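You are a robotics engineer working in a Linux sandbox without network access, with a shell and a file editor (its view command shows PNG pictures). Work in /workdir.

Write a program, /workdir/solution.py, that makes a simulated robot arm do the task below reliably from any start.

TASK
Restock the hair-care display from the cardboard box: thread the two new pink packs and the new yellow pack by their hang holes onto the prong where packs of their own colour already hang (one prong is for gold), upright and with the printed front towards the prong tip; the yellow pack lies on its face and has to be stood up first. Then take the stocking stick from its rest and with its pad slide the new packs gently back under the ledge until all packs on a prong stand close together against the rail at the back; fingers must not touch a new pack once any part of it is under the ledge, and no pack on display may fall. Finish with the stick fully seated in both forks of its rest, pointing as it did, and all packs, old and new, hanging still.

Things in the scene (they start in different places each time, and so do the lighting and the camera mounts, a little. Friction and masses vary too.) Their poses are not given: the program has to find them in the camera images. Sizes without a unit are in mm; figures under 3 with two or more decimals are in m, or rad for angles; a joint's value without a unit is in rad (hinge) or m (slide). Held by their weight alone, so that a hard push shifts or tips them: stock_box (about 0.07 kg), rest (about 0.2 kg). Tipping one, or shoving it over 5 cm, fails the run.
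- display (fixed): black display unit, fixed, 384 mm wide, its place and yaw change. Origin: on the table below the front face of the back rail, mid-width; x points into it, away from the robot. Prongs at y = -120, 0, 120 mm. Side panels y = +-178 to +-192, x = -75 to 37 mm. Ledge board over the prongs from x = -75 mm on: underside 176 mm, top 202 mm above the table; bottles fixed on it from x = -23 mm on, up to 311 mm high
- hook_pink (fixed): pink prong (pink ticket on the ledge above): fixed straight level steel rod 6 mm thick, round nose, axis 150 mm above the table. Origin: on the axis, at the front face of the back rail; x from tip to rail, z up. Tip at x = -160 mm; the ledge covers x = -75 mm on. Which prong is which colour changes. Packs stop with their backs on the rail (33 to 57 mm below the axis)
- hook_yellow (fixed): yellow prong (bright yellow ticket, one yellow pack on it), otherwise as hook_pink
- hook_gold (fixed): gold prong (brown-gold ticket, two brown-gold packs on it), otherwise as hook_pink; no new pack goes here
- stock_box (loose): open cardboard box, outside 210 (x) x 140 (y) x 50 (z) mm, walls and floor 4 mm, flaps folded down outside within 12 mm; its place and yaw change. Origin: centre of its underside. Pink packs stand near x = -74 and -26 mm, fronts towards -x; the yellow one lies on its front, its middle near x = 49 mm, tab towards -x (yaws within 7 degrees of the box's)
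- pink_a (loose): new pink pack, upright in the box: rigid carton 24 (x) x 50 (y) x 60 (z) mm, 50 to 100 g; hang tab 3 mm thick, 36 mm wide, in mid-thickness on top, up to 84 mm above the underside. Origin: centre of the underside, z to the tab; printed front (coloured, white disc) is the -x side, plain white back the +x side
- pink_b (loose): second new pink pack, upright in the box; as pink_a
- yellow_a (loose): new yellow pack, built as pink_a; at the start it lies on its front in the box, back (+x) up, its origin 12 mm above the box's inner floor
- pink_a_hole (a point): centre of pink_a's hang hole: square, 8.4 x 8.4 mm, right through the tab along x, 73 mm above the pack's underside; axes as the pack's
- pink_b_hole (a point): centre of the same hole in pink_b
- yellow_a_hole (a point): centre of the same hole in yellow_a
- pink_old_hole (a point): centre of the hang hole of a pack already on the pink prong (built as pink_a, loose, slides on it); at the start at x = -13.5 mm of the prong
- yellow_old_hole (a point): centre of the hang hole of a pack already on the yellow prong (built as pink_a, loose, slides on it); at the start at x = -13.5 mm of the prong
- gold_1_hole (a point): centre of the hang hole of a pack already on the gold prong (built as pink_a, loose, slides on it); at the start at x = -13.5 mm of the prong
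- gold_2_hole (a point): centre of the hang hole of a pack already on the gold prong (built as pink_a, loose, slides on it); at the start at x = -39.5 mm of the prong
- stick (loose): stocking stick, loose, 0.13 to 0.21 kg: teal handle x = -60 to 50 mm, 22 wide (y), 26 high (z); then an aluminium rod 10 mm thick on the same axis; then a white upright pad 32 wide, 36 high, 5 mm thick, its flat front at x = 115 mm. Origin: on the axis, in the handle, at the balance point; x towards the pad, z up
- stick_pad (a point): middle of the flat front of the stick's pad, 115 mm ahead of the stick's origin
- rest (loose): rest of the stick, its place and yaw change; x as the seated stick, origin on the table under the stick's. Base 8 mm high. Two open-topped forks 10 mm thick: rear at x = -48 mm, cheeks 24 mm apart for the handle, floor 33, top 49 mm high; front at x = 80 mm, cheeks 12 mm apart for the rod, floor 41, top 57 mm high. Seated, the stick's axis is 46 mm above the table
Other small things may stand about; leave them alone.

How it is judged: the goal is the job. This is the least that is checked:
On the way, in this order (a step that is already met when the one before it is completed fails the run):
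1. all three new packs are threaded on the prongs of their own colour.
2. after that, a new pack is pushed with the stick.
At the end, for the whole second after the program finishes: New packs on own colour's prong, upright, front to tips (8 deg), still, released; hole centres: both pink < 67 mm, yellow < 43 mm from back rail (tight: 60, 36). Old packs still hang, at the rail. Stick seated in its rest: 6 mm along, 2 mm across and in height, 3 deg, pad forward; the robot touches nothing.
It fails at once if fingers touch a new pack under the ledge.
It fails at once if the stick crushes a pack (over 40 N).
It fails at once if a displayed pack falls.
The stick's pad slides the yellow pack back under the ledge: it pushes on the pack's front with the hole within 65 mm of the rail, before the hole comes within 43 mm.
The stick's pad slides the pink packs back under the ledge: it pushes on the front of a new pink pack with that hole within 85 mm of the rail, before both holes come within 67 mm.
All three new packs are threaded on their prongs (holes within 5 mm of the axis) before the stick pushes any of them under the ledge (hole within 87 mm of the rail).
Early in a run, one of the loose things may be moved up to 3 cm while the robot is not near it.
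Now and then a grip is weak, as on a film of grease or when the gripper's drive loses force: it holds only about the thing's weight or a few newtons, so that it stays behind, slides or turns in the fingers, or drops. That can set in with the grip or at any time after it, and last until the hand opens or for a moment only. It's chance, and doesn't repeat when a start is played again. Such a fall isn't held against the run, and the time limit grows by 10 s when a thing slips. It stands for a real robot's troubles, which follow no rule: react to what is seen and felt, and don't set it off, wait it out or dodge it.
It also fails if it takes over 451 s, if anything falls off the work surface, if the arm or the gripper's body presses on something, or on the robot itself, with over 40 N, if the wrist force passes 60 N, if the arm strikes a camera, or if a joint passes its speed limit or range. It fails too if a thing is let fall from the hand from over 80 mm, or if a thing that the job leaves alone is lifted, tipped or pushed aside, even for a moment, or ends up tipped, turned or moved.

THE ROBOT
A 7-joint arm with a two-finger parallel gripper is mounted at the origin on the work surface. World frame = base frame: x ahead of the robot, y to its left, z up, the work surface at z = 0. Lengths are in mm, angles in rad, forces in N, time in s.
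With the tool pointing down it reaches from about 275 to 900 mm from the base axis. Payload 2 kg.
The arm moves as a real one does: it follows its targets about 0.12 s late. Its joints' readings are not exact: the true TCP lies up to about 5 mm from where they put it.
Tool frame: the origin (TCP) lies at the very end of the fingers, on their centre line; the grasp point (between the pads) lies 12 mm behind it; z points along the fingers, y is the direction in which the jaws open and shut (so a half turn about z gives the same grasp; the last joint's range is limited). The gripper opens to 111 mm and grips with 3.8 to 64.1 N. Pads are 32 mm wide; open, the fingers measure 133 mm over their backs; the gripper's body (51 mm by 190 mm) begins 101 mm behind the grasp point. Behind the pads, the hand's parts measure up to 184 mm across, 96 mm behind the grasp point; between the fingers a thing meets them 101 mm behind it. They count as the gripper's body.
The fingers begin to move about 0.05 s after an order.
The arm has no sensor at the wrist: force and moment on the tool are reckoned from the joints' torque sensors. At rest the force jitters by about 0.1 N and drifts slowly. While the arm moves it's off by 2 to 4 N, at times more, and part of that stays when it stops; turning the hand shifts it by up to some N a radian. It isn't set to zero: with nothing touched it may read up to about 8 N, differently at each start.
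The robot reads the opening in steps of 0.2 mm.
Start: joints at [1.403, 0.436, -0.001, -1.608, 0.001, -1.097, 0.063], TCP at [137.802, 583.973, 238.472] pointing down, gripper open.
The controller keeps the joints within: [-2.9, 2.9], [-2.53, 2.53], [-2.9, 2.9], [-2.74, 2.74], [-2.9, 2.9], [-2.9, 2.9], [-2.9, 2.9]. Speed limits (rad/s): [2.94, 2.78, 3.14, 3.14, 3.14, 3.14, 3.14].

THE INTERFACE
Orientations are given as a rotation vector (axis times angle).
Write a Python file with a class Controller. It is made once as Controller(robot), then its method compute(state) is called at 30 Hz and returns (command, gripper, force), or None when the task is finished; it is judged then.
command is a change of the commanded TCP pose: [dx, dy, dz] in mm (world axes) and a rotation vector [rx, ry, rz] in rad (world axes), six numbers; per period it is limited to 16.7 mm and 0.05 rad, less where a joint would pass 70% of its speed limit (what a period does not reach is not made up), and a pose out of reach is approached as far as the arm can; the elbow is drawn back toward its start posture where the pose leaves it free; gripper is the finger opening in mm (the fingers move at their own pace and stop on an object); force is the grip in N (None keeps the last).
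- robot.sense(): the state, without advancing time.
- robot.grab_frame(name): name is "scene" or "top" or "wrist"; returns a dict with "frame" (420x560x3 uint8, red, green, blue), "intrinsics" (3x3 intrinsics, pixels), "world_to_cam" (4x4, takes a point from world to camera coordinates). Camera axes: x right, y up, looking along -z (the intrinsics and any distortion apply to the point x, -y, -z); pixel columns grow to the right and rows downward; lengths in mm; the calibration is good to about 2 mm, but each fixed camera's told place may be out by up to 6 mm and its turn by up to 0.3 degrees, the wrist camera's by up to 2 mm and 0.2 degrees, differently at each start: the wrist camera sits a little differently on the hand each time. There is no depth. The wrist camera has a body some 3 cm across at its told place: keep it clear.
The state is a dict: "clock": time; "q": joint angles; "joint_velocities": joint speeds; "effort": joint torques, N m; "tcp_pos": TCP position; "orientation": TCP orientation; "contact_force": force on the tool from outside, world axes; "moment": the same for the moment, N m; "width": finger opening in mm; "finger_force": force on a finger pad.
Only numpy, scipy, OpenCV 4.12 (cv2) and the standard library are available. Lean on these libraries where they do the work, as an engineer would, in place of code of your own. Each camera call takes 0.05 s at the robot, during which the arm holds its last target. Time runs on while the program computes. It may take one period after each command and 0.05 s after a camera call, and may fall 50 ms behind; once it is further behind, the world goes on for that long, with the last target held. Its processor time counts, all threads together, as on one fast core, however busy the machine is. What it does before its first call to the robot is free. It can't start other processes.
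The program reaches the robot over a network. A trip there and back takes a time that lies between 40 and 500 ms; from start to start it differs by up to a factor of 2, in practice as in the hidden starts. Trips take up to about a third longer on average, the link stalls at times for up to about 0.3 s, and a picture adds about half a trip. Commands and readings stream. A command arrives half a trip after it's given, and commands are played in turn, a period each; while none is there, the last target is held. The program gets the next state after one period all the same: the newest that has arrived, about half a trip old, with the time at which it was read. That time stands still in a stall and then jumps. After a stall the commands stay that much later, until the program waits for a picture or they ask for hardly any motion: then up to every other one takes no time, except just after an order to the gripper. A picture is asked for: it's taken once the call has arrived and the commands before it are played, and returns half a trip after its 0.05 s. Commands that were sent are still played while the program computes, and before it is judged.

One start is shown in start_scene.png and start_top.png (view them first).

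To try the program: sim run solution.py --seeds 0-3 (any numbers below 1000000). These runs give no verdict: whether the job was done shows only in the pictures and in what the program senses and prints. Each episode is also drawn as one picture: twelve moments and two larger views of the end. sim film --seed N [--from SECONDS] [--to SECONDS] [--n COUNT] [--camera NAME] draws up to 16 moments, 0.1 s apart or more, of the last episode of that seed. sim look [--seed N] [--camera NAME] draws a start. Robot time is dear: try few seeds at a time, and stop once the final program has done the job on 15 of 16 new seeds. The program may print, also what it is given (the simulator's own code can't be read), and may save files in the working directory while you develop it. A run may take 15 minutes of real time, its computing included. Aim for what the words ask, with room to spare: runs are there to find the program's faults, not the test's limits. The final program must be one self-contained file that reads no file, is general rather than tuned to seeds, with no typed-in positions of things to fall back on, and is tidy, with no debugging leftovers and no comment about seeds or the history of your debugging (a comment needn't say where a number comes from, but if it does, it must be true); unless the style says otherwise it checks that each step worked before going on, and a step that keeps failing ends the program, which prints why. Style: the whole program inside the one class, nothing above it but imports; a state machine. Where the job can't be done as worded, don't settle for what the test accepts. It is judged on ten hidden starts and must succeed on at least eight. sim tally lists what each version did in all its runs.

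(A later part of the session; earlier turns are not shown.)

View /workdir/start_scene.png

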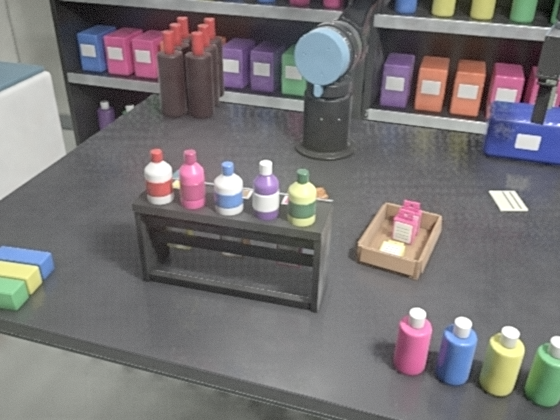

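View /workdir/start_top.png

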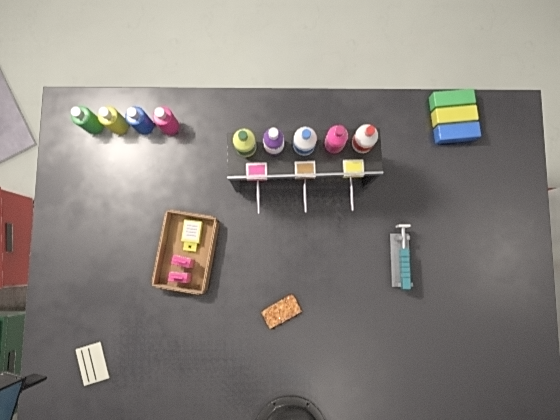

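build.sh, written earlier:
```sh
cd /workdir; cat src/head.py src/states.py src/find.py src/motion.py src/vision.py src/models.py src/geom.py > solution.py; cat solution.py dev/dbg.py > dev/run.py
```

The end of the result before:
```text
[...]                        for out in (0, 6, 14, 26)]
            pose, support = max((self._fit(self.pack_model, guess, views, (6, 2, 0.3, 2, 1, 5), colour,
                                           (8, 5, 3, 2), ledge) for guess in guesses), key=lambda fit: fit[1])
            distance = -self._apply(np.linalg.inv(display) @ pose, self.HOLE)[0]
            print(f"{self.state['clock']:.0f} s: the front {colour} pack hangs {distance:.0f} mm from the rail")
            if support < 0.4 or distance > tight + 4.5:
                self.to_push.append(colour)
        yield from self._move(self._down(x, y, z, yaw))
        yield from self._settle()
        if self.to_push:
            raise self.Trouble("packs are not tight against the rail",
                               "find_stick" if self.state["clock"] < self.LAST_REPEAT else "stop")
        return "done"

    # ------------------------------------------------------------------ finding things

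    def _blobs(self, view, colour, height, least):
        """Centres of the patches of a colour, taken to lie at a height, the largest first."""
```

```bash
cd /workdir; cat > /tmp/e10.py <<'EOF'
import sys; sys.path.insert(0,'dev'); from ed import *
f='src/states.py'
sub(f,('np.arange(self.TIP + 2, depth + 7, 2.0)','np.arange(self.TIP + 2, max(depth, self.TIP) + 7, 2.0)'),
('''        self.leads[colour].sort(key=lambda point: np.linalg.norm(point - lost_near))
        for y in (self.prong_of.get(colour), 0):    # the top camera cannot see below the packs that hang
            self.leads[colour].append(self._apply(self.display, (-110, y or 0, 20)))
''','''        below_prongs = [self._apply(self.display, (-110, y, 20)) for y in self.PRONGS]      # hidden from above
        self.leads[colour] = [point for points in (self.leads[colour], below_prongs)
                              for point in sorted(points, key=lambda point: np.linalg.norm(point - lost_near))]
'''),
('''        if not (warm and all(self.leads.values())):
            raise self.Trouble("box, packs or stick are not in the top picture", None)
''','''        if not (warm and self.leads["teal"]):
            raise self.Trouble("the box or the stick is not in the top picture", None)
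'''),
('''            raise self.Trouble("the box is not in the top picture", None)
''','''            raise self.Trouble("the box's outline does not fit the top picture", None)
        for colour in self.loose:
            self.leads[colour].append(self._apply(self.box, (0, 0, 35)))
'''),
('''    def _note_leads(self, top):
''','''    def _note_leads(self, top):
        """Note where the top camera sees the colours of the packs and of the stick."""
'''),
('''    def _state_find_pack(self):
''','''    def _state_find_pack(self):
        """Look at the next lead; measure the packs there and the box, and choose the pack to take."""
'''),
('''    def _state_grasp_stick(self):
''','''    def _state_grasp_stick(self):
        """Take the stick at its balance point; if that is out of reach, anywhere, to seat it first."""
'''),
('''    def _state_check_seat(self):
''','''    def _state_check_seat(self):
        """See that the stick lies in both forks."""
'''),
('self._measure_prong(views, (0.01, 3, 3, 0.01, 0.01, 0.3))','''self._fit(self.prong_models[self.prong_of[colour]],
                                      self.near_prong.get(colour, self.display), views,
                                      (0.01, 3, 3, 0.01, 0.01, 0.3), None, (7, 4, 3, 2),
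                                      np.concatenate([self._hung_blocks(), pack]))'''),
('''        if not self.hung[colour]:
            pose, support = self._fit''','''        if not self.hung[colour]:
            pack = views[-1]["tool"] @ self.held["pose"] @ self.pack_model["solids"]
            pose, support = self._fit'''))
between(f,'    def _measure_prong(','    def _state_carry(','')
EOF
python3 /tmp/e10.py; sh build.sh; awk 'length>120{print FILENAME":"FNR": "length}' solution.py; sed -n '/--- motion/,/def _build_models/p' solution.py | sed -n '100,400p'
```

```text
        return view

    # ------------------------------------------------------------------ planning

    def _kinematics(self, joints):
        """Tool position, orientation and Jacobian (in m and rad)."""
        turn, place, origins, axes = np.eye(3), np.zeros(3), [], []
        for axis, link, angle in zip(self.AXES, self.LINKS, joints):
            origins.append(place)
            axes.append(turn @ axis)
            turn = turn @ cv2.Rodrigues(axis * angle)[0]
            place = place + turn @ link
        jacobian = np.vstack([np.cross(axes, place - origins).T / 1000, np.transpose(axes)])
        return place, turn * (-1, -1, 1), jacobian

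    def _follow(self, waypoints, start=None, joints=None):
        """The joints after these moves as the arm's controller would make them; None near a limit."""
        if start is None:
            start, joints = self.command, np.array(self.state["q"])
        allowed, stride = np.maximum(self.JOINT_RANGE, np.abs(joints) + 0.03), 3
        for before, goal in zip([start, *waypoints], waypoints):
            for pose in [*self._path(before, goal)[::stride], goal, goal]:
                place, turn, jacobian = self._kinematics(joints)
                error = np.r_[(pose[:3, 3] - place) / 1000, cv2.Rodrigues(pose[:3, :3] @ turn.T)[0].ravel()]
                inverse = jacobian.T @ np.linalg.inv(jacobian @ jacobian.T + 1e-4 * np.eye(6))
                pull = stride * self.POSTURE_PULL * (self.start_joints - joints)
                step = pull + inverse @ (error - jacobian @ pull)
                joints = joints + step
                stretched = joints[3] > -0.4
                if stretched or (np.abs(joints) > allowed).any() or np.abs(step).max() > self.JOINT_STEP * stride:
                    return None
        return joints

    def _obstacles(self):
        things = [(self.display, self.display_model), (self.box, self.box_model),
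                  (self.rest, self.rest_model), (self.stick, self.stick_model)]
        things += [(pose, self.pack_model) for poses in (*self.loose.values(), *self.hung.values())
                   for pose in poses]
        table_and_base = self._blocks((-1500, 1500, -1500, 1500, -200, -8), (-120, 120, -120, 120, 0, 400))
        return np.concatenate([table_and_base, self.clutter, self.stick_zone[:int(self.rest is None)],
                               *[pose @ model["bulk"] for pose, model in things if pose is not None]])

    def _load(self):
        """Blocks of the hand and of what it holds, in the tool frame."""
        if self.held is None:
            return self._hand(self.opening)
        return np.concatenate([self._hand(self.held["width"]), self.held["pose"] @ self.held["model"]["bulk"]])

    def _clearance(self, start, goal, load, obstacles):
        distance, angle = self._difference(start, goal)
        path = self._path(start, goal)
        picks = np.linspace(0, len(path) - 1, int(distance / 10 + angle / 3) + 2).astype(int)
        return min(self._gap(pose @ load, obstacles) for pose in path[picks])

    def _route(self, start, goal, load, obstacles):
        """Waypoints of a clear way to a goal: straight, over the things, or in front of the display."""
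        def aside(pose, height, front):
            depth = self._apply(np.linalg.inv(self.display), pose[:3, 3])[0]
            return self._shifted(pose, self.display[:3, 0] * min(front - depth, 0)
                                 + (0, 0, max(height - pose[2, 3], 0)))

        needed = min(8.0, *(self._gap(pose @ load, obstacles) - 1 for pose in (start, goal)))
        ways = [[goal]] + [[aside(start, *detour), aside(goal, *detour), goal]
                           for detour in ((150, 999), (0, -250), (170, -270), (230, 999), (240, -330))]
        for way in ways:
            way = [pose for before, pose in zip([start, *way], way)
                   if pose is goal or not np.allclose(before, pose, atol=0.01)]
            if all(self._clearance(a, b, load, obstacles) > needed for a, b in zip([start, *way], way)):
                return way
        return None

    def _way_to(self, goal):
        way = self._route(self.command, goal, self._load(), self._obstacles())
        return way if way and self._follow(way) is not None else None

    def _travel(self, goal):
        way = self._way_to(goal)
        if way is None:
            way = self._way_to(self._down(*self._apply(self.display, (-300, 0, 190)), self._yaw(self.display)))
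            for pose in way or []:
                yield from self._move(pose)
            yield from self._settle()
            way = self._way_to(goal)
        if way is None:
            raise self.Trouble("no clear way to where the hand must go", None)
        for pose in way:
            yield from self._move(pose)

    def _look_at(self, point, yaw, distance, stagger=0.0):
        """Two wrist pictures of a point, from left and right and, by the stagger, from beyond it.

        Returns none if the point cannot be got into view.
        """
        self.opening = self.WIDE_OPEN
        load, obstacles = self._load(), self._obstacles()
        sight = -self.mount[:3, 2] + 0.07 * self.mount[:3, 1]
        for tilt, farther in itertools.product((0, 25, 40, -20), (0, 60)):
            pose = self._down(0, 0, 0, yaw, tilt)
            pose[:3, 3] = point - pose[:3, :3] @ (self.mount[:3, 3] + (distance + farther) * sight)
            poses = [pose @ self._pose(0, 35), pose @ self._pose(stagger, -33)]
            poses.sort(key=lambda pose: self._difference(pose, self.command)[0])
            eyes = [self._apply(pose, self.mount[:3, 3]) for pose in poses]
            ledge = self.display @ self._blocks((-80, 37, -192, 192, 176, 205))
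            hidden = any(self._hidden(point[None] + (0, 0, 22), eye, ledge)[0] for eye in eyes)
            if not hidden and self._clearance(*poses, load, obstacles) > 10 and self._way_to(poses[0]):
                yield from self._travel(poses[0])
                first = yield from self._look()
                yield from self._move(poses[1])
                return [first, (yield from self._look())]
        return []

    def _exit(self, model, pose, grasp, width, obstacles):
        """For a grasp: the best pose to come from and leave to, and the hand's least clearance."""
        tool, hand = pose @ grasp, self._hand(width + self.SPARE)
        height = self._lowest(tool @ hand) - self._lowest(pose @ model["bulk"])
        if height < 2.5 or tool[2, 2] > -0.45 or self._gap(tool @ hand, obstacles) < 3:
            return None, -1
        thing = np.linalg.inv(grasp) @ model["bulk"]
        for shift in ((0, 0, 75), -70 * tool[:3, 2], (0, 0, 25) - 90 * self.display[:3, 0]):
            outside = self._shifted(tool, shift)
            gap = self._clearance(tool, outside, hand, obstacles)
            if gap > 3 and self._gap(outside @ thing, obstacles) > min(4, self._gap(tool @ thing, obstacles)):
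                return outside, gap
        return None, -1

    def _grasps(self, model, pose, options, obstacles):
        """Of options (cost, grasp, width) those that work, best first.

        Yields the grasp, its width, the approach pose and the joints on coming back to that pose.
        """
        clear = []
        for cost, grasp, width in options:
            outside, gap = self._exit(model, pose, grasp, width, obstacles)
            if outside is not None:
                clear.append((cost + 3 * max(0, 9 - gap), grasp, width, outside))
        for _, grasp, width, outside in sorted(clear, key=lambda item: item[0]):
            way = self._route(self.command, outside, self._hand(width + self.SPARE), obstacles)
            joints = self._follow([*way, pose @ grasp, outside]) if way else None
            if joints is not None:
                yield grasp, width, outside, joints

    def _grasp_at(self, x, y, z, yaw, tilt):
        """Tool pose in a thing's frame with the middle of the pads at a point."""
        return self._down(x, y, z, yaw, tilt) @ self._pose(z=12)

    def _places(self, pose, upright, obstacles):
        """Free places for a pack, the nearest and best turned first.

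        Either upright with its front to the robot, or on the face it lies on with its tab to
        one side, from where it can be stood up.
        """
        depths = (-235, -285, -345) if upright else (-285, -320)
        spots = [self._apply(self.display, (x, y, 0)) for x in depths for y in (-130, -65, 0, 65, 130)]
        if upright:
            attitude, room = np.eye(4), self._blocks((-22, 22, -48, 48, 0, 130))
            turns = (0, -20, 20, -50, 50, -85, 85, -120, 120)
            if sum(map(len, self.loose.values())) >= len(self.to_hang) - 1:
                spots += [self._apply(self.box, (x, 0, 0)) for x in (-30, 10, 50)]
        else:
            on_side = abs(pose[2, 1]) > abs(pose[2, 0])
            quarter = 90 * np.sign(pose[2, int(on_side)])
            attitude = (self._pose(30, 0, 25, -quarter, 0, quarter) if on_side
                        else self._pose(30, 0, 12, 90 - quarter, -quarter))
            room, turns = self._blocks((-56, 36, -48, 48, 0, 60)), (-90, 90)
        places = []
        for spot, turn in itertools.product(spots, turns):
            bearing = np.degrees(np.arctan2(spot[1], spot[0]))
            place = self._pose(*spot[:2], self._floor(spot), bearing / 2 + turn)
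            if self._gap(place @ room, obstacles[1:]) > 5:
                distance, angle = self._difference(place @ attitude, pose)
                places.append(((abs(turn) if upright else angle / 2) + distance / 5, place @ attitude))
        return [place for _, place in sorted(places, key=lambda item: item[0])]

    def _can_put(self, place, grasp, width, obstacles):
        """Whether a pack held in this grasp can be put at a place and let go."""
        tool, hand = place @ grasp, self._hand(width + self.SPARE)
        wrist = self._apply(tool, -self.LINKS[5]) - (0, 0, self.LINKS[0, 2])
        return (tool[2, 2] < -0.45 and 270 < np.linalg.norm(wrist) < 900 and self._gap(tool @ hand, obstacles) > 7
                and self._clearance(tool, self._shifted(tool, (0, 0, 75)), hand, obstacles) > 7)

    def _plan_threading(self, pose, obstacles):
        """A grasp from above on an upright pack: the grasp, its width and the approach pose; or None."""
        options = [(tilt + (x + 4) / 2, self._grasp_at(x, 0, 42, 0, tilt), 50)
                   for tilt in (0, 10, 20) for x in (-4, 0, 4)]
        for grasp, width, outside, _ in self._grasps(self.pack_model, pose, options, obstacles):
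            return grasp, width, outside, None
        return None

    def _overhead(self, place):
        """Tool pose, pointing down, above a place."""
        return self._down(*place[:2, 3], 150, np.degrees(np.arctan2(place[1, 3], place[0, 3])))

    def _plan_transfer(self, model, pose, options, places, obstacles):
        """The first of these grasps that gets a thing to one of these places.

        Returns the grasp, its width, the approach pose and the place; or None.
        """
        for grasp, width, outside, joints in itertools.islice(self._grasps(model, pose, options, obstacles), 6):
            load = np.concatenate([self._hand(width), np.linalg.inv(grasp) @ model["bulk"]])
            free = (place for place in places if self._can_put(place, grasp, width, obstacles))
            for place in itertools.islice(free, 12):
                above = self._shifted(place @ grasp, (0, 0, 60))
                way = self._route(outside, above, load, obstacles)
                if way:
                    after = self._follow([*way, place @ grasp, above, self._overhead(place)], outside, joints)
                    if after is not None and after[5] < 0:      # and the wrist has not flipped over
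                        return grasp, width, outside, place
        return None

    def _plan_reposition(self, pose, upright, obstacles):
        """A transfer that stands a pack up, or one that lays it where it can be stood up."""
        options = [(30, self._grasp_at(0, 0, 62, 0, 0), 50)] * upright      # by the shoulders, above the box's wall
        for (yaw, width), tilt, sign, shift in itertools.product(
                ((0, 50), (180, 50), (90, 24), (270, 24)),
                (0, 25, 40, 50, 58) if upright else (60, 75, 90, 110, 130), (1, -1), (0, 6, 12)):
            x, y = -sign * shift * self._pose(yaw=yaw)[:2, 0]
            grasp = self._grasp_at(x, y, 40 if upright else 32, yaw, sign * tilt)
            lean = np.degrees(np.arccos(np.clip(-(pose @ grasp)[2, 2], -1, 1)))
            options.append((shift + (upright * tilt ** 2 + 1.4 * lean ** 2) / 50 + (width < 50) * 10, grasp, width))
        return self._plan_transfer(self.pack_model, pose, options, self._places(pose, upright, obstacles), obstacles)

    def _plan_roll(self, pose, upright, obstacles):
        """For a stick on its side: a transfer that rolls it upright, held by a corner of its pad,
        or one that lays it, held by the handle, where there is room for that."""
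        if upright:
            options = [(0, self._pose(112.5, roll=roll) @ self._down(0, 0, 8, yaw), 5)
                       for roll in (45, 135, 225, 315) for yaw in (90, -90)]
            attitudes = [self._pose(z=18, pitch=self.LYING_PITCH, roll=roll) for roll in (0, 180)]
        else:
            roll = 90 * np.sign(pose[2, 1])
            options = [(abs(tilt - 10) + abs(x), self._pose(roll=-roll) @ self._grasp_at(x, 0, 7, 0, tilt), 26)
                       for tilt in (10, 25, 40) for x in (0, -20, 25, -40)]
            attitudes = [self._pose(z=16, pitch=self.LYING_PITCH, roll=roll)]
        places = [self.display @ self._pose(x, y, 0, turn) @ attitude @ self._pose(-112.5)
                  for turn in (0, 25, -25) for x in (-275, -300) for y in (-60, 60, 0, -110, 110)
                  for attitude in attitudes]
        places = [place for place in places if self._gap(place @ self.stick_model["bulk"], obstacles[1:]) > 20]
        return self._plan_transfer(self.stick_model, pose, options, places, obstacles)

    def _plan_drag(self, pose, obstacles):
        """A grasp, square to a pack or not, to slide it to the middle of the box or away from the display.

        Returns the tool's poses from the approach to the end of the slide, and the width; or None.
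        """
        middle = self._apply(pose, (0, 0, 36))
        floor, blocks = self._floor(middle), pose @ self.pack_model["bulk"]
        y = self._apply(np.linalg.inv(self.display), middle)[1]
        goal = self.box[:3, 3] if floor else self._apply(self.display, (-290, np.clip(y, -100, 100), 0))
        slide = (goal - middle) * (1, 1, 0) + (0, 0, 3)
        options = []
        for (point, parts), yaw, tilt, side in itertools.product(
                ((middle, blocks), (self._apply(pose, (0, 0, 82)), blocks[1:])),        # the whole pack, or its tab
                range(-90, 91, 15), (0, 25, 40, 50), (0, -5, 5)):
            rise = np.sin(np.radians(tilt))
            tool = self._down(*point[:2], max(point[2] - 12, floor + 5 + 16 * rise), yaw, tilt)
            across = (np.vstack([self._corners(block) for block in parts]) - tool[:3, 3]) @ tool[:3, 1]
            tool, width = tool @ self._pose(y=(across.max() + across.min()) / 2 + side), np.ptp(across)
            if width + self.SPARE <= self.WIDE_OPEN and self._gap(tool @ self._hand(width + self.SPARE), blocks) > 2:
                askew = 1 - np.abs(tool[:3, 1] @ pose[:3, :3]).max()
                cost = 100 * askew + tilt / 5 + abs(side) - 15 * len(parts)
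                options.append((cost, np.linalg.inv(pose) @ tool, width))
        for grasp, width, outside, joints in self._grasps(self.pack_model, pose, options, obstacles):
            start, end = pose @ grasp, self._shifted(pose @ grasp, slide)
            if (np.linalg.norm(slide) > 10 and self._follow([start, end], outside, joints) is not None
                    and self._clearance(start, end, self._hand(width + self.SPARE), obstacles) > 3):
                return outside, start, end, width
        return None

    # ------------------------------------------------------------------ vision

    def _view(self, shot, opening=None):
        """A picture with its projection; with the finger opening, that of the wrist camera."""
        to_camera = np.diag([1.0, -1, -1, 1]) @ shot["world_to_cam"]
        camera = np.linalg.inv(shot["world_to_cam"])
        image = np.asarray(shot["frame"], np.float32)
        view = {"image": image, "hsv": cv2.cvtColor(image / 255, cv2.COLOR_RGB2HSV), "tints": {},
                "matrix": shot["intrinsics"] @ to_camera[:3], "eye": camera[:3, 3],
                "open": np.ones(image.shape[:2], np.float32), "hand": np.zeros((0, 4, 4))}
        if opening is not None:
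            view["tool"] = camera @ np.linalg.inv(self.mount)
            parts = self._hand(opening + 2)[:3]
            parts[2] = self._blocks((-29, 29, -95, 95, -150, -108))[0]
            view["hand"] = view["tool"] @ parts
            self._blank(view, view["hand"])
        return view

    def _blank(self, view, blocks):
        """Leave the pixels of these blocks out of colour comparisons."""
        for block in blocks:
            self._fill(view["open"], self._project(view, self._corners(block)), 0)

    def _from_hand(self, view):
        """The same view with the tool frame for its world."""
        back = np.linalg.inv(view["tool"])
        return {**view, "matrix": view["matrix"] @ view["tool"], "eye": self.mount[:3, 3],
                "hand": back @ view["hand"], "tool": np.eye(4)}

    @staticmethod
    def _project(view, points):
        pixels = points @ view["matrix"][:, :3].T + view["matrix"][:, 3]
        return pixels[..., :2] / np.maximum(pixels[..., 2:], 5.0)
```

```bash
cd /workdir; cat > /tmp/e11.py <<'EOF'
import sys; sys.path.insert(0,'dev'); from ed import *
f='src/motion.py'
between(f,'        for before, goal in zip([start, *waypoints], waypoints):','    def _obstacles(','''        catch_up = [start] * 3      # the joint readings may lag behind the commands
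        poses = [pose for before, goal in zip([start, *waypoints], waypoints)
                 for pose in (*self._path(before, goal)[::stride], goal, goal)]
        for count, pose in enumerate(catch_up + poses):
            place, turn, jacobian = self._kinematics(joints)
            error = np.r_[(pose[:3, 3] - place) / 1000, cv2.Rodrigues(pose[:3, :3] @ turn.T)[0].ravel()]
            inverse = jacobian.T @ np.linalg.inv(jacobian @ jacobian.T + 1e-4 * np.eye(6))
            pull = stride * self.POSTURE_PULL * (self.start_joints - joints)
            step = pull + inverse @ (error - jacobian @ pull)
            joints = joints + step
            stretched, too_fast = joints[3] > -0.4, np.abs(step).max() > self.JOINT_STEP * stride
            if count >= len(catch_up) and (stretched or too_fast or (np.abs(joints) > allowed).any()):
                return None
        return joints

''')
sub(f,('    def _obstacles(self):\n','    def _obstacles(self):\n        """Blocks of all that must not be touched, the table first."""\n'),
('    def _clearance(self, start, goal, load, obstacles):\n','    def _clearance(self, start, goal, load, obstacles):\n        """The least gap to the obstacles along a straight move."""\n'),
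('    def _way_to(self, goal):\n','    def _way_to(self, goal):\n        """A route from here that the arm can follow, or None."""\n'),
('    def _travel(self, goal):\n','    def _travel(self, goal):\n        """Go to a pose around the obstacles, if need be by way of the open space before the display."""\n'),
('Whether a pack held in this grasp','Whether a thing held in this grasp'))
sub('src/head.py',("    JOINT_STEP = 0.055\n","    JOINT_STEP = 0.055          # rad per period, short of where the controller slows a joint\n"),
("    # The display and the packs.\n","    # The display, the packs and the stick.\n"))
EOF
python3 /tmp/e11.py; sh build.sh; for i in 5 6; do OMP_NUM_THREADS=1 timeout 400 python3 dev/t11.py $i 30 > /tmp/o$i.txt 2>&1 & done; OMP_NUM_THREADS=1 python3 dev/t15.py 7 40 x; wait; cat /tmp/o[56].txt; md5sum solution.py; sim run solution.py --seeds 100-103
```

```text
Counter({'PPuY': 39, 'PPtY': 1}) [0.03 0.1  0.15]
fail 0 (-90, 0) box [ 68.29 -16.02  16.  ] tab [-0.26  0.97  0.  ] x [-0. -0.  1.]
[(('box', 'fail', 0), 1), (('box', 'ok', 0), 1), (('box', 'ok', 1), 4), (('box', 'ok', 2), 3), (('drags',), 2), (('table', 'ok', 0), 2), (('table', 'ok', 1), 11), (('table', 'ok', 2), 7), (('table', 'ok', 3), 1)] [0.12 0.24 1.26]
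fail 0 (0, 90) table [-123.99  196.11   25.  ] tab [0.97 0.26 0.  ] x [-0.26  0.97  0.  ]
[(('box', 'ok', 0), 2), (('box', 'ok', 1), 7), (('box', 'ok', 2), 1), (('drags',), 2), (('table', 'fail', 0), 1), (('table', 'ok', 0), 2), (('table', 'ok', 1), 13), (('table', 'ok', 2), 2), (('table', 'ok', 3), 2)] [0.11 0.4  0.73]
f79f8bdf2fb0b31600e7d55810c085fe  solution.py
seed 100: ran (236.47 s, 5.73 s of it while the program computed)
  peaks (forces smoothed over 0.04 s; joint_speed as a share of its limit): {'wrist_N': 7.98, 'joint_speed': 0.33}
  printed:
    47 s: a pink pack hangs 135 mm from the rail
    75 s: a pink pack hangs 135 mm from the rail
    155 s: a yellow pack hangs 135 mm from the rail
    232 s: the front pink pack hangs 60 mm from the rail
    232 s: the front yellow pack hangs 36 mm from the rail
    235 s: the display is restocked and the stick is in its rest.
seed 101: ran (206.07 s, 6.67 s of it while the program computed)
  peaks (forces smoothed over 0.04 s; joint_speed as a share of its limit): {'wrist_N': 7.64, 'joint_speed': 0.33}
  printed:
    44 s: a pink pack hangs 135 mm from the rail
    67 s: a pink pack hangs 136 mm from the rail
    131 s: a yellow pack hangs 135 mm from the rail
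    201 s: the front pink pack hangs 60 mm from the rail
    201 s: the front yellow pack hangs 36 mm from the rail
    205 s: the display is restocked and the stick is in its rest.
seed 102: ran (230.5 s, 5.25 s of it while the program computed)
  peaks (forces smoothed over 0.04 s; joint_speed as a share of its limit): {'wrist_N': 9.42, 'joint_speed': 0.33}
  printed:
    48 s: a pink pack hangs 135 mm from the rail
    78 s: a pink pack hangs 136 mm from the rail
    150 s: a yellow pack hangs 135 mm from the rail
    225 s: the front pink pack hangs 59 mm from the rail
    225 s: the front yellow pack hangs 36 mm from the rail
    229 s: the display is restocked and the stick is in its rest.
seed 103: ran (215.99 s, 4.62 s of it while the program computed)
  peaks (forces smoothed over 0.04 s; joint_speed as a share of its limit): {'wrist_N': 8.92, 'joint_speed': 0.37}
  printed:
    46 s: a pink pack hangs 135 mm from the rail
    74 s: a pink pack hangs 136 mm from the rail
    138 s: a yellow pack hangs 135 mm from the rail
    210 s: the front pink pack hangs 60 mm from the rail
    210 s: the front yellow pack hangs 36 mm from the rail
    214 s: the display is restocked and the stick is in its rest.
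seed 100 drawn, picture: /workdir/pics/film_30_100.png
seed 101 drawn, picture: /workdir/pics/film_30_101.png
seed 102 drawn, picture: /workdir/pics/film_30_102.png
seed 103 drawn, picture: /workdir/pics/film_30_103.png
4 run
```

View /workdir/pics/film_30_100.png

```bash
cd /workdir; sim film --seed 100 --from 165 --to 236 --n 16 --camera wrist; sim film --help 2>&1 | head -20
```

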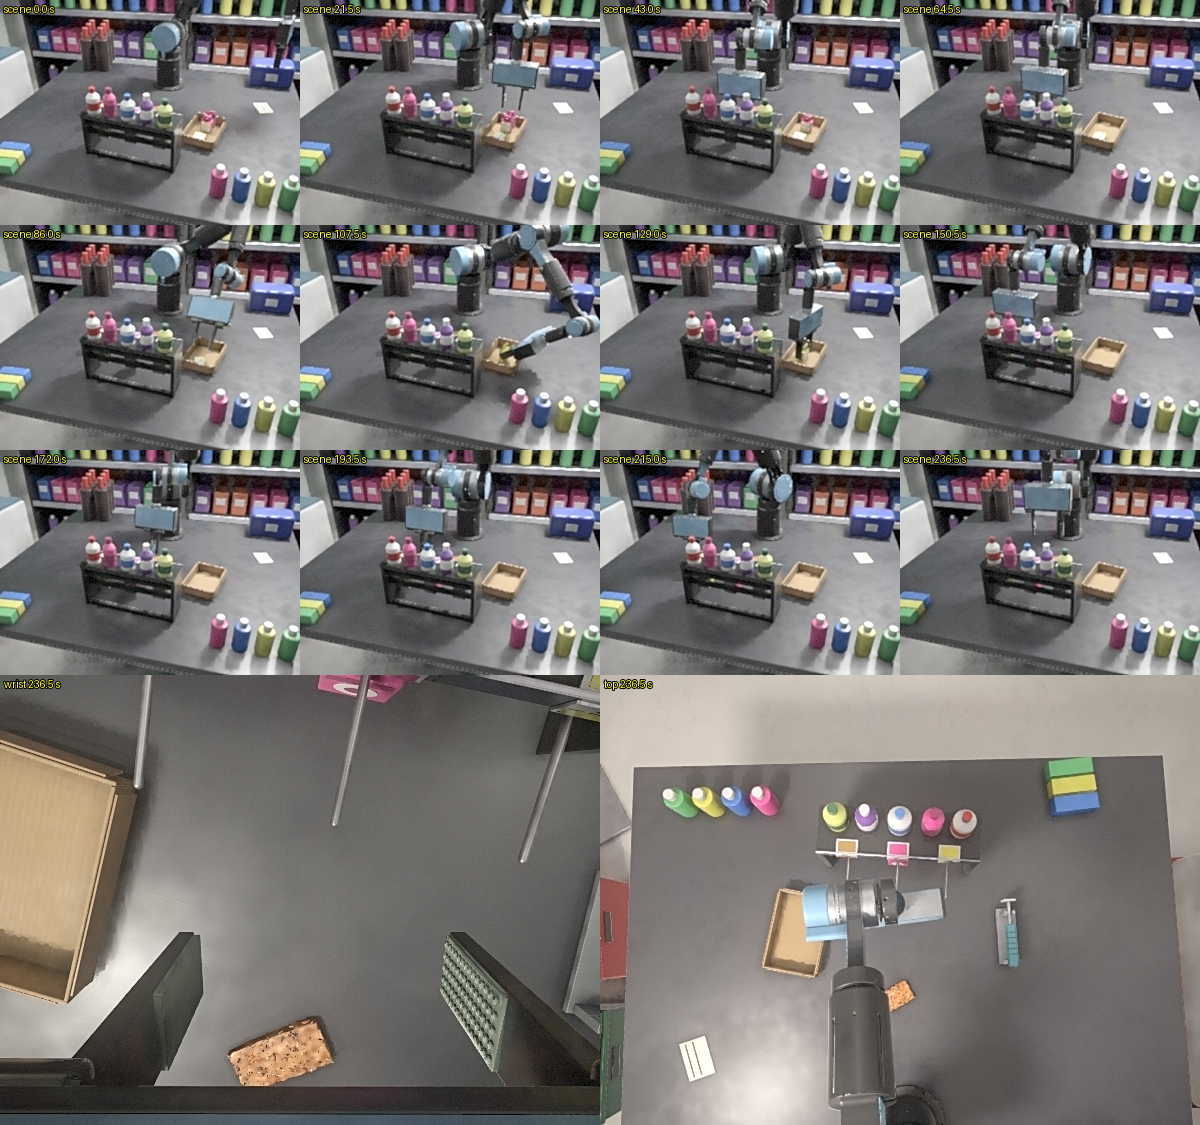

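```text
picture: /workdir/pics/part_3_100.png
usage: sim film [-h] [--seed SEED] [--from START] [--to STOP] [--n N]
                [--camera CAMERA]

options:
  -h, --help       show this help message and exit
  --seed SEED
  --from START
  --to STOP
  --n N
  --camera CAMERA
```

View /workdir/pics/part_3_100.png

```bash
cd /workdir; python3 - <<'EOF'
import sys;sys.path.insert(0,'dev')
from show import *
st,d=pickle.load(open('log/p0.pkl','rb'));c=Controller(None)
v=c._view(d['scene'])
for base,top in [((414,372),(416,312)),((456,381),(462,319)),((498,391),(510,329))]:
    p=c._lift(v,[base],0)[0];e=(v['eye']-p)*(1,1,0);p=p-e/np.linalg.norm(e)*18
    zs=np.arange(0,300.);px=c._project(v,p+zs[:,None]*(0,0,1));print(p,zs[np.abs(px[:,1]-top[1]).argmin()])
EOF
sim film --seed 100 --from 100 --to 116 --n 4 --camera top
```

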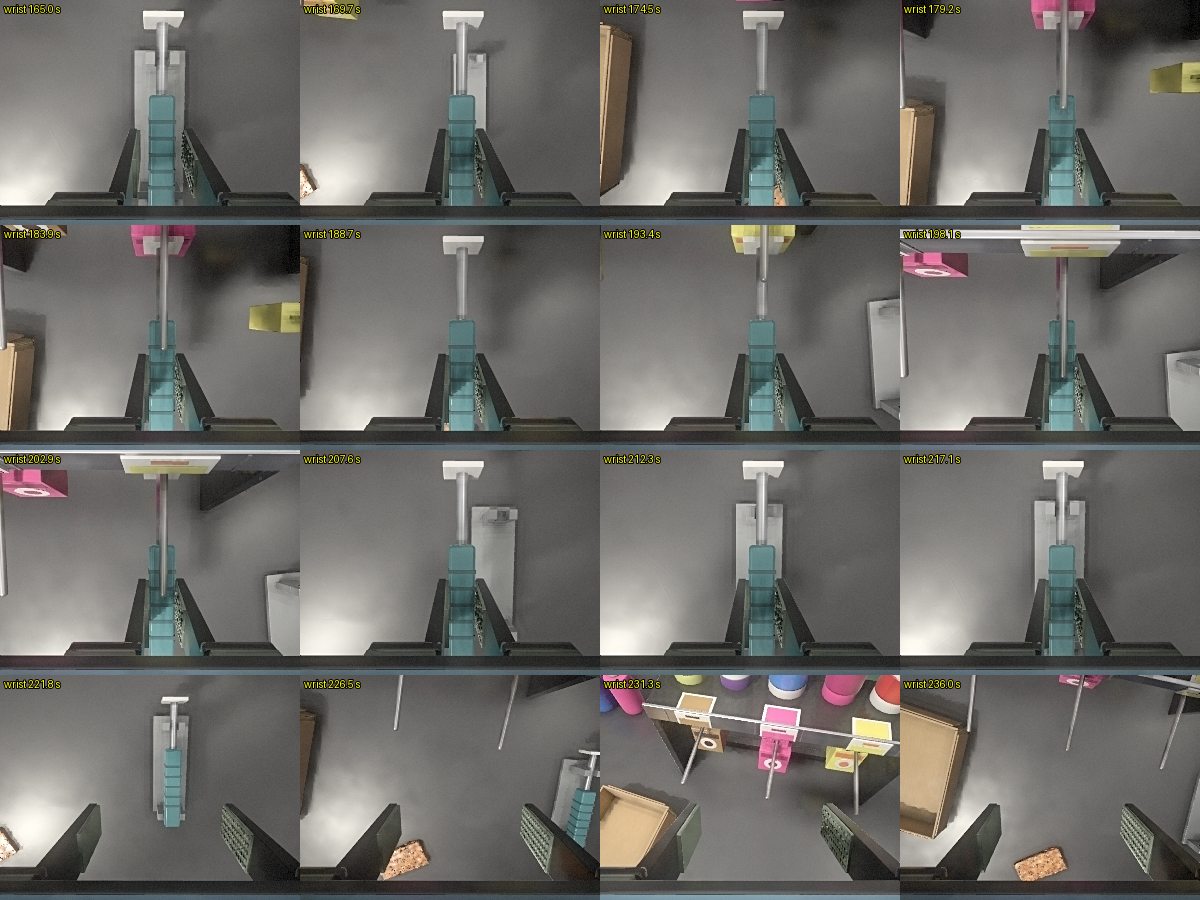

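```text
[858.65 373.54   0.  ] 128.0
[857.5  447.95   0.  ] 132.0
[858.79 519.92   0.  ] 132.0
picture: /workdir/pics/part_4_100.png
```

```bash
cd /workdir; sim run solution.py --seeds 104-107
```

```text
seed 104: ran (216.48 s, 6.82 s of it while the program computed)
  peaks (forces smoothed over 0.04 s; joint_speed as a share of its limit): {'wrist_N': 9.41, 'joint_speed': 0.34}
  printed:
    43 s: a pink pack hangs 135 mm from the rail
    72 s: a pink pack hangs 136 mm from the rail
    140 s: a yellow pack hangs 135 mm from the rail
    212 s: the front pink pack hangs 60 mm from the rail
    212 s: the front yellow pack hangs 36 mm from the rail
    215 s: the display is restocked and the stick is in its rest.
seed 105: ran (208.91 s, 4.39 s of it while the program computed)
  peaks (forces smoothed over 0.04 s; joint_speed as a share of its limit): {'wrist_N': 9.4, 'joint_speed': 0.33}
  printed:
    42 s: a pink pack hangs 135 mm from the rail
    68 s: a pink pack hangs 135 mm from the rail
    131 s: a yellow pack hangs 135 mm from the rail
    204 s: the front pink pack hangs 60 mm from the rail
    204 s: the front yellow pack hangs 36 mm from the rail
    207 s: the display is restocked and the stick is in its rest.
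seed 106: ran (223.04 s, 6.83 s of it while the program computed)
  peaks (forces smoothed over 0.04 s; joint_speed as a share of its limit): {'wrist_N': 8.69, 'joint_speed': 0.37}
  printed:
    47 s: a pink pack hangs 135 mm from the rail
    81 s: a pink pack hangs 135 mm from the rail
    149 s: a yellow pack hangs 135 mm from the rail
    218 s: the front pink pack hangs 60 mm from the rail
    218 s: the front yellow pack hangs 36 mm from the rail
    221 s: the display is restocked and the stick is in its rest.
seed 107: ran (217.38 s, 4.02 s of it while the program computed)
  peaks (forces smoothed over 0.04 s; joint_speed as a share of its limit): {'wrist_N': 12.06, 'joint_speed': 0.4}
  printed:
    48 s: a pink pack hangs 135 mm from the rail
    76 s: a pink pack hangs 135 mm from the rail
    140 s: a yellow pack hangs 135 mm from the rail
    212 s: the front pink pack hangs 60 mm from the rail
    212 s: the front yellow pack hangs 36 mm from the rail
    216 s: the display is restocked and the stick is in its rest.
seed 104 drawn, picture: /workdir/pics/film_34_104.png
seed 105 drawn, picture: /workdir/pics/film_34_105.png
seed 106 drawn, picture: /workdir/pics/film_34_106.png
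seed 107 drawn, picture: /workdir/pics/film_34_107.png
4 run
```

```bash
cd /workdir; sim run solution.py --seeds 108-111
```

```text
seed 108: ran (235.88 s, 7.71 s of it while the program computed)
  peaks (forces smoothed over 0.04 s; joint_speed as a share of its limit): {'wrist_N': 11.32, 'joint_speed': 0.39}
  printed:
    50 s: a pink pack hangs 134 mm from the rail
    82 s: a pink pack hangs 135 mm from the rail
    150 s: a yellow pack hangs 135 mm from the rail
    231 s: the front pink pack hangs 60 mm from the rail
    231 s: the front yellow pack hangs 36 mm from the rail
    234 s: the display is restocked and the stick is in its rest.
seed 109: ran (223.7 s, 5.96 s of it while the program computed)
  peaks (forces smoothed over 0.04 s; joint_speed as a share of its limit): {'wrist_N': 11.84, 'joint_speed': 0.33}
  printed:
    44 s: a pink pack hangs 135 mm from the rail
    70 s: a pink pack hangs 136 mm from the rail
    145 s: a yellow pack hangs 135 mm from the rail
    219 s: the front pink pack hangs 60 mm from the rail
    219 s: the front yellow pack hangs 36 mm from the rail
    222 s: the display is restocked and the stick is in its rest.
seed 110: ran (275.78 s, 5.25 s of it while the program computed)
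  peaks (forces smoothed over 0.04 s; joint_speed as a share of its limit): {'wrist_N': 21.5, 'joint_speed': 0.33}
  printed:
    32 s, carry: the pack slipped in the fingers
    69 s: a pink pack hangs 135 mm from the rail
    100 s: a pink pack hangs 135 mm from the rail
    123 s, grasp_pack: the fingers did not keep hold of it
    196 s: a yellow pack hangs 135 mm from the rail
    270 s: the front pink pack hangs 60 mm from the rail
    270 s: the front yellow pack hangs 36 mm from the rail
    274 s: the display is restocked and the stick is in its rest.
seed 111: ran (237.62 s, 6.43 s of it while the program computed)
  peaks (forces smoothed over 0.04 s; joint_speed as a share of its limit): {'wrist_N': 11.04, 'joint_speed': 0.33}
  printed:
    48 s: a pink pack hangs 135 mm from the rail
    79 s: a pink pack hangs 136 mm from the rail
    152 s: a yellow pack hangs 135 mm from the rail
    232 s: the front pink pack hangs 60 mm from the rail
    232 s: the front yellow pack hangs 36 mm from the rail
    236 s: the display is restocked and the stick is in its rest.
seed 108 drawn, picture: /workdir/pics/film_38_108.png
seed 109 drawn, picture: /workdir/pics/film_38_109.png
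seed 110 drawn, picture: /workdir/pics/film_38_110.png
seed 111 drawn, picture: /workdir/pics/film_38_111.png
4 run
```

```bash
cd /workdir; sim run solution.py --seeds 112-115; sim tally | tail -9
```

```text
seed 112: ran (229.35 s, 5.79 s of it while the program computed)
  peaks (forces smoothed over 0.04 s; joint_speed as a share of its limit): {'wrist_N': 9.4, 'joint_speed': 0.39}
  printed:
    49 s: a pink pack hangs 134 mm from the rail
    81 s: a pink pack hangs 135 mm from the rail
    149 s: a yellow pack hangs 135 mm from the rail
    224 s: the front pink pack hangs 60 mm from the rail
    224 s: the front yellow pack hangs 36 mm from the rail
    228 s: the display is restocked and the stick is in its rest.
seed 113: ran (244.21 s, 5.93 s of it while the program computed)
  peaks (forces smoothed over 0.04 s; joint_speed as a share of its limit): {'wrist_N': 10.27, 'joint_speed': 0.39}
  printed:
    50 s: a pink pack hangs 136 mm from the rail
    50 s, find_pack: no pink pack where it was expected
    91 s: a pink pack hangs 135 mm from the rail
    160 s: a yellow pack hangs 135 mm from the rail
    239 s: the front pink pack hangs 60 mm from the rail
    239 s: the front yellow pack hangs 37 mm from the rail
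    242 s: the display is restocked and the stick is in its rest.
seed 114: ran (222.4 s, 5.67 s of it while the program computed)
  peaks (forces smoothed over 0.04 s; joint_speed as a share of its limit): {'wrist_N': 9.33, 'joint_speed': 0.37}
  printed:
    49 s: a pink pack hangs 136 mm from the rail
    79 s: a pink pack hangs 135 mm from the rail
    146 s: a yellow pack hangs 135 mm from the rail
    218 s: the front pink pack hangs 60 mm from the rail
    218 s: the front yellow pack hangs 36 mm from the rail
    221 s: the display is restocked and the stick is in its rest.
seed 115: ran (225.27 s, 6.42 s of it while the program computed)
  peaks (forces smoothed over 0.04 s; joint_speed as a share of its limit): {'wrist_N': 7.45, 'joint_speed': 0.33}
  printed:
    26 s, grasp_pack: the fingers did not keep hold of it
    56 s: a pink pack hangs 135 mm from the rail
    81 s: a pink pack hangs 135 mm from the rail
    148 s: a yellow pack hangs 135 mm from the rail
    220 s: the front pink pack hangs 60 mm from the rail
    220 s: the front yellow pack hangs 35 mm from the rail
    224 s: the display is restocked and the stick is in its rest.
seed 112 drawn, picture: /workdir/pics/film_42_112.png
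seed 113 drawn, picture: /workdir/pics/film_42_113.png
seed 114 drawn, picture: /workdir/pics/film_42_114.png
seed 115 drawn, picture: /workdir/pics/film_42_115.png
4 run
version 7, dev/run.py: 4 runs, on seeds 1,5-7; peak wrist force 10 N, highest fall 0 mm, largest shift of a thing to be left alone 0 mm
version 8, dev/runf.py: 4 runs, on seeds 0,2-4; peak wrist force 30 N, highest fall 60 mm, largest shift of a thing to be left alone 3 mm
version 9, dev/runf.py: 4 runs, on seeds 0,2-4; peak wrist force 24 N, highest fall 127 mm, largest shift of a thing to be left alone 0 mm
version 10, dev/runf.py: 1 runs, on seeds 3; peak wrist force 16 N, highest fall 0 mm, largest shift of a thing to be left alone 0 mm
version 11, dev/runb.py: 1 runs, on seeds 9; peak wrist force 10 N, highest fall 78 mm, largest shift of a thing to be left alone 0 mm
version 12, dev/runa.py: 1 runs, on seeds 8; peak wrist force 9 N, highest fall 0 mm, largest shift of a thing to be left alone 0 mm
version 13, dev/rund.py: 1 runs, on seeds 11; peak wrist force 8 N, highest fall 44 mm, largest shift of a thing to be left alone 3 mm
version 14, dev/runc.py: 1 runs, on seeds 10; peak wrist force 18 N, highest fall 52 mm, largest shift of a thing to be left alone 0 mm
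version 15, solution.py as it stands: 16 runs, on seeds 100-115; peak wrist force 22 N, highest fall 0 mm, largest shift of a thing to be left alone 0 mm
```

```bash
cd /workdir; cat > /tmp/v.py <<'EOF'
import subprocess,cv2,numpy as np,glob
T={100:232,101:201,102:225,103:210,104:212,105:204,106:218,107:212,108:231,109:219,110:270,111:232,112:224,113:239,114:218,115:220}
A=[];B=[]
for s,t in T.items():
    o=subprocess.run(f'sim film --seed {s} --from {t-0.9} --to {t-0.7} --n 1 --camera wrist',shell=True,capture_output=True,text=True).stdout
    im=cv2.imread(o.split()[-1]);h,w=im.shape[:2]
    if s==100: print(im.shape)
    A.append(im)
    f=cv2.imread(glob.glob(f'pics/film_*_{s}.png')[-1]);B.append(cv2.resize(f[780:1020,740:1080],(408,288)))
import pickle;pickle.dump((A,B),open('/tmp/ab.pkl','wb'))
EOF
python3 /tmp/v.py; python3 - <<'EOF'
import pickle,cv2,numpy as np
A,B=pickle.load(open('/tmp/ab.pkl','rb'))
def trim(im):
    m=im.max(2)>0;ys,xs=np.where(m);return im[:ys.max()+1,:xs.max()+1]
A=[trim(a) for a in A];print(A[0].shape)
A=[cv2.resize(a[:int(a.shape[0]*.66)],(480,238),interpolation=cv2.INTER_CUBIC) for a in A]
for n,X in(('a',A),('b',B)): cv2.imwrite(f'/workdir/pics/end_{n}.png',np.vstack([np.hstack(X[i:i+4]) for i in range(0,16,4)]))
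EOF
```

```text
(450, 1200, 3)
(450, 600, 3)
```

View /workdir/pics/end_a.png

View /workdir/pics/end_b.png

```bash
cd /workdir; md5sum solution.py; wc -l solution.py; python3 - <<'EOF'
import ast,re
s=open('solution.py').read();t=ast.parse(s)
print([type(n).__name__ for n in t.body])
c=t.body[-1]
for n in c.body:
    names=[n.name] if isinstance(n,(ast.FunctionDef,ast.ClassDef)) else [x.id for x in getattr(n,'targets',[])]
    for k in names:
        if len(re.findall(r'\b'+k+r'\b',s))<2 and not k.startswith('_state_') and k not in('__init__','compute'): print('unused',k)
for f in ast.walk(c):
    if isinstance(f,ast.FunctionDef):
        st={x.id for x in ast.walk(f) if isinstance(x,ast.Name) and isinstance(x.ctx,ast.Store)}|{a.arg for a in f.args.args}
        ld={x.id for x in ast.walk(f) if isinstance(x,ast.Name) and isinstance(x.ctx,ast.Load)}
        if st-ld-{'_','self'}: print(f.name,st-ld-{'_','self'})
EOF
grep -n -i "seed\b\|debug\|open(\|TODO" solution.py | head
```

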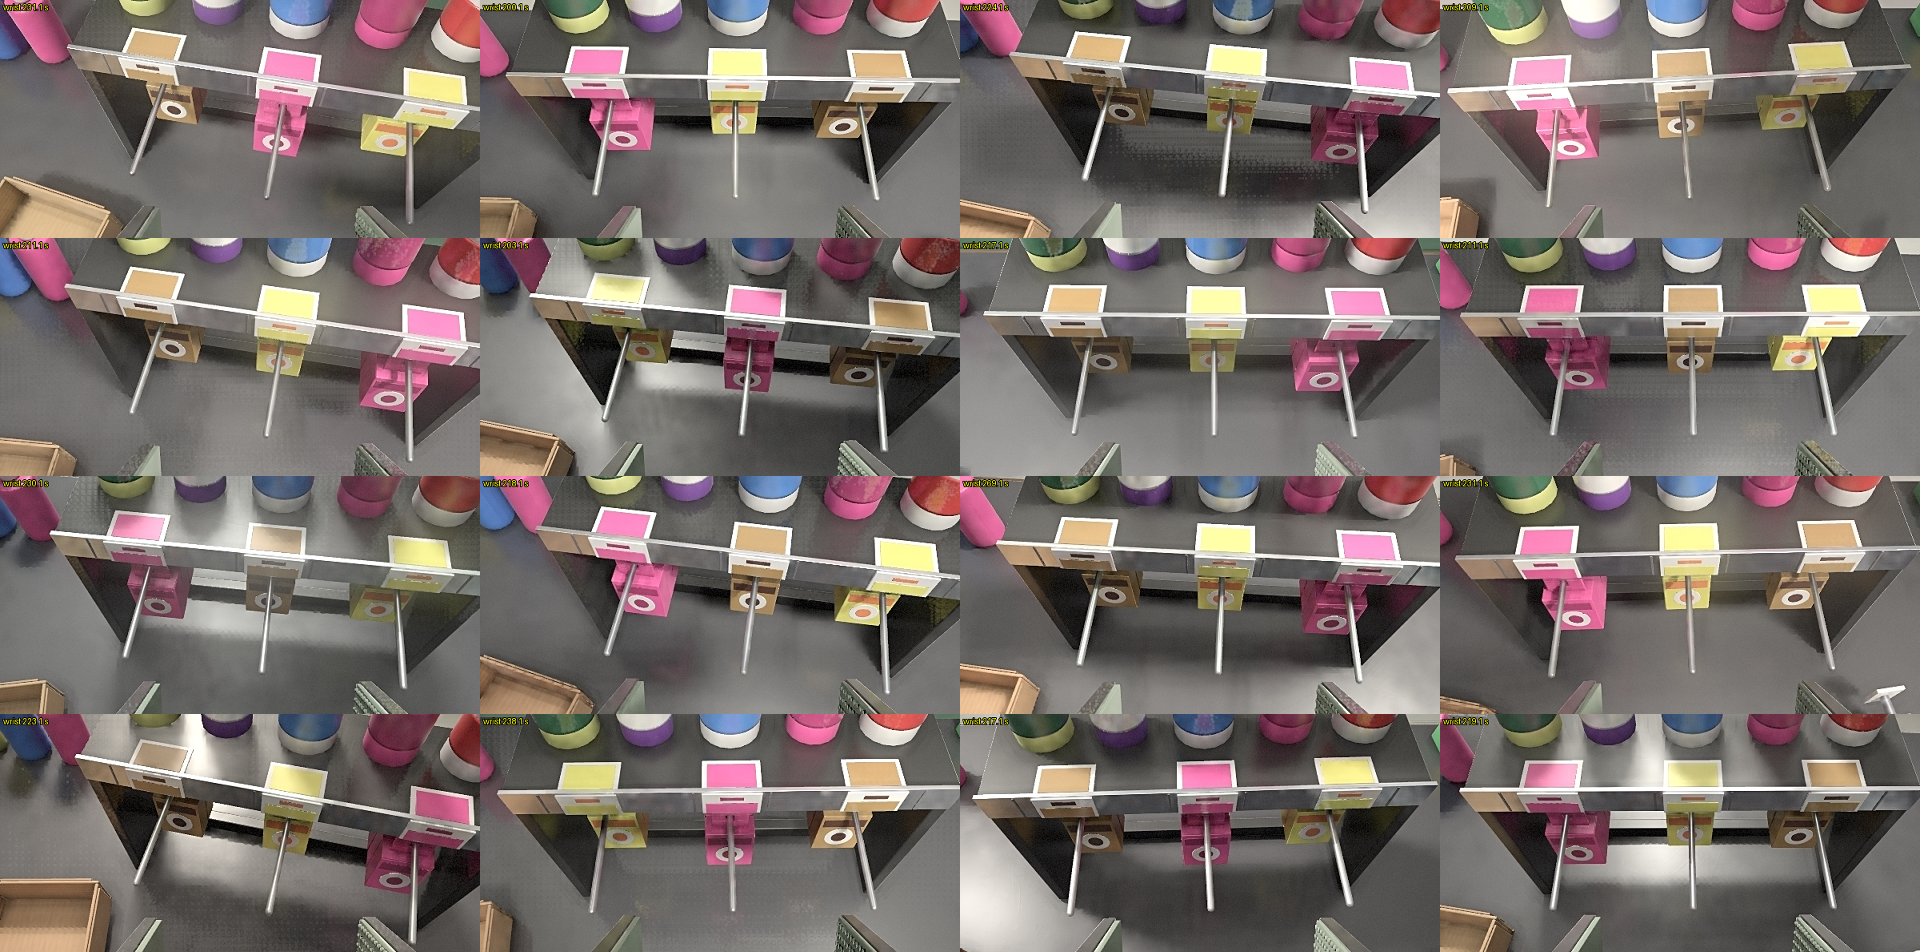

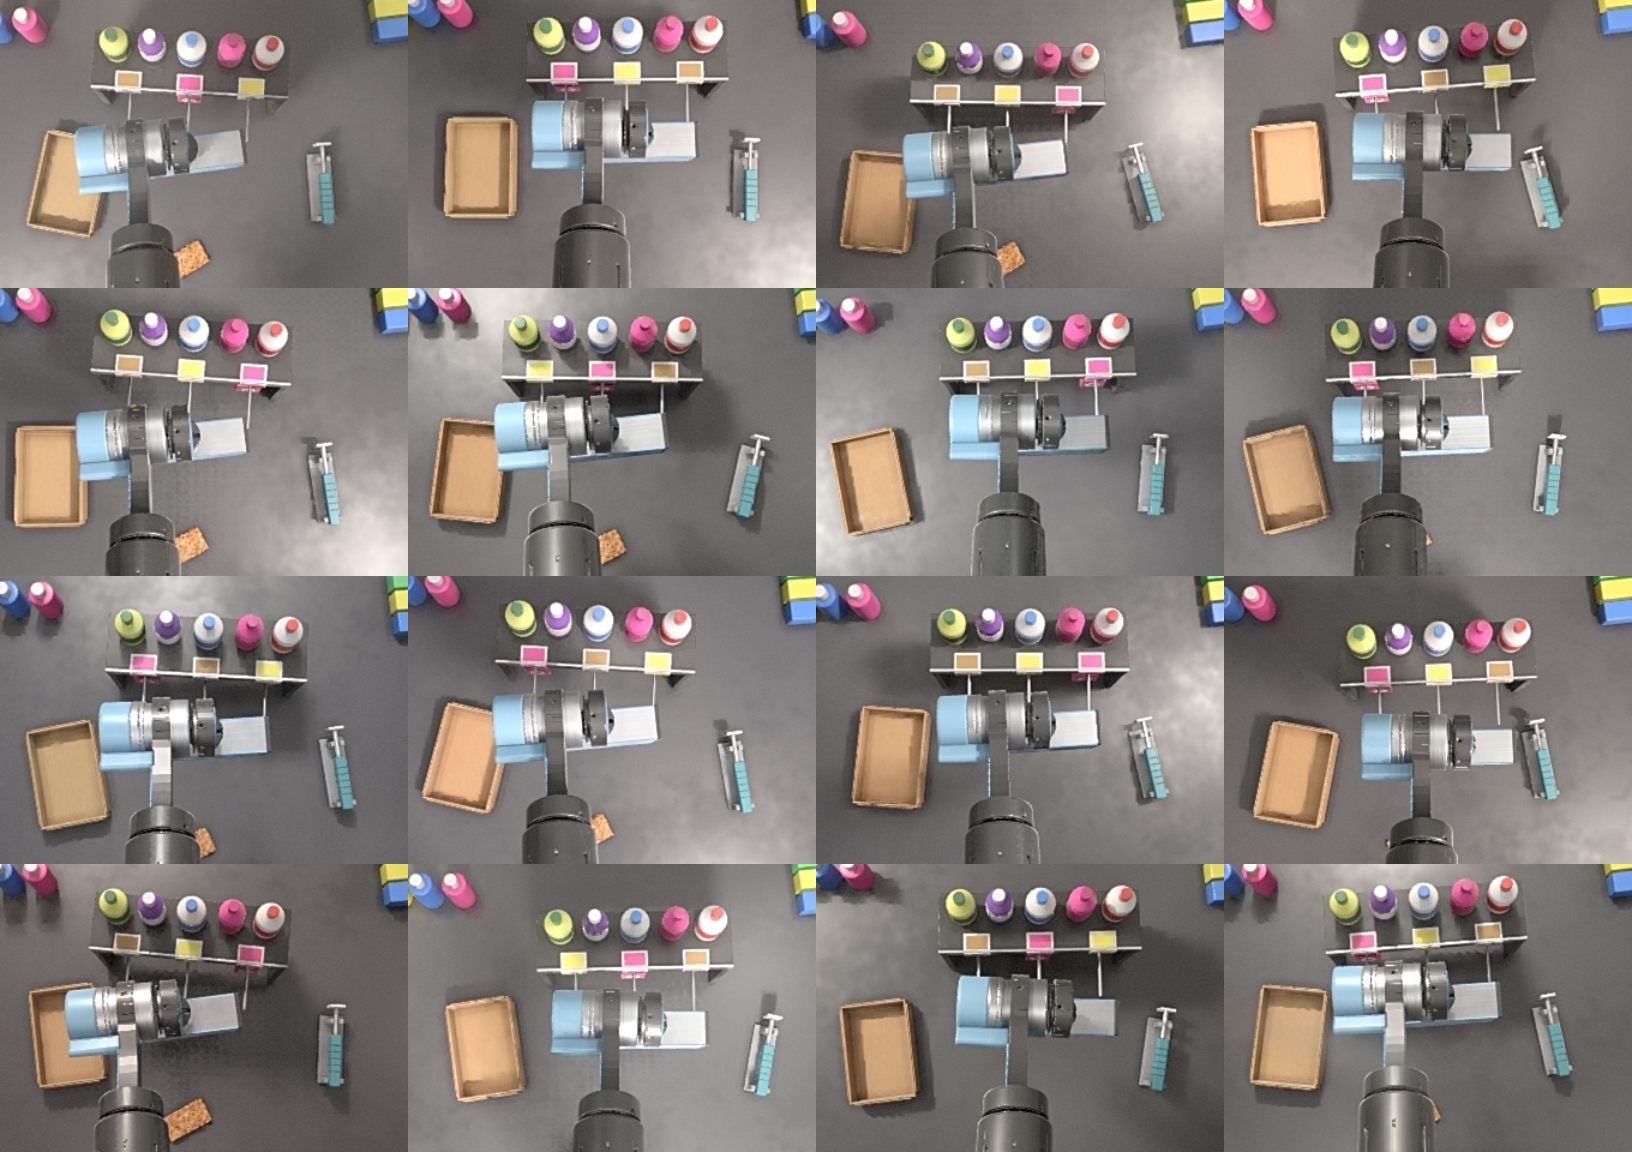

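```text
f79f8bdf2fb0b31600e7d55810c085fe  solution.py
1547 solution.py
['Import', 'Import', 'Import', 'Import', 'ImportFrom', 'ImportFrom', 'ClassDef']
694:    def _recognise(self, model, views, colour, seed, stages, least):
698:            guesses = self._resting(model, attitudes, seed, floor, model["yaw_step"])
717:            seed = min(seeds, key=lambda point: np.linalg.norm(point - near))
718:            floor = self._floor(seed)
720:            if np.linalg.norm(seed - near) < 80:
722:            pose = self._recognise(self.pack_model, views, colour, seed, stages, least)
```

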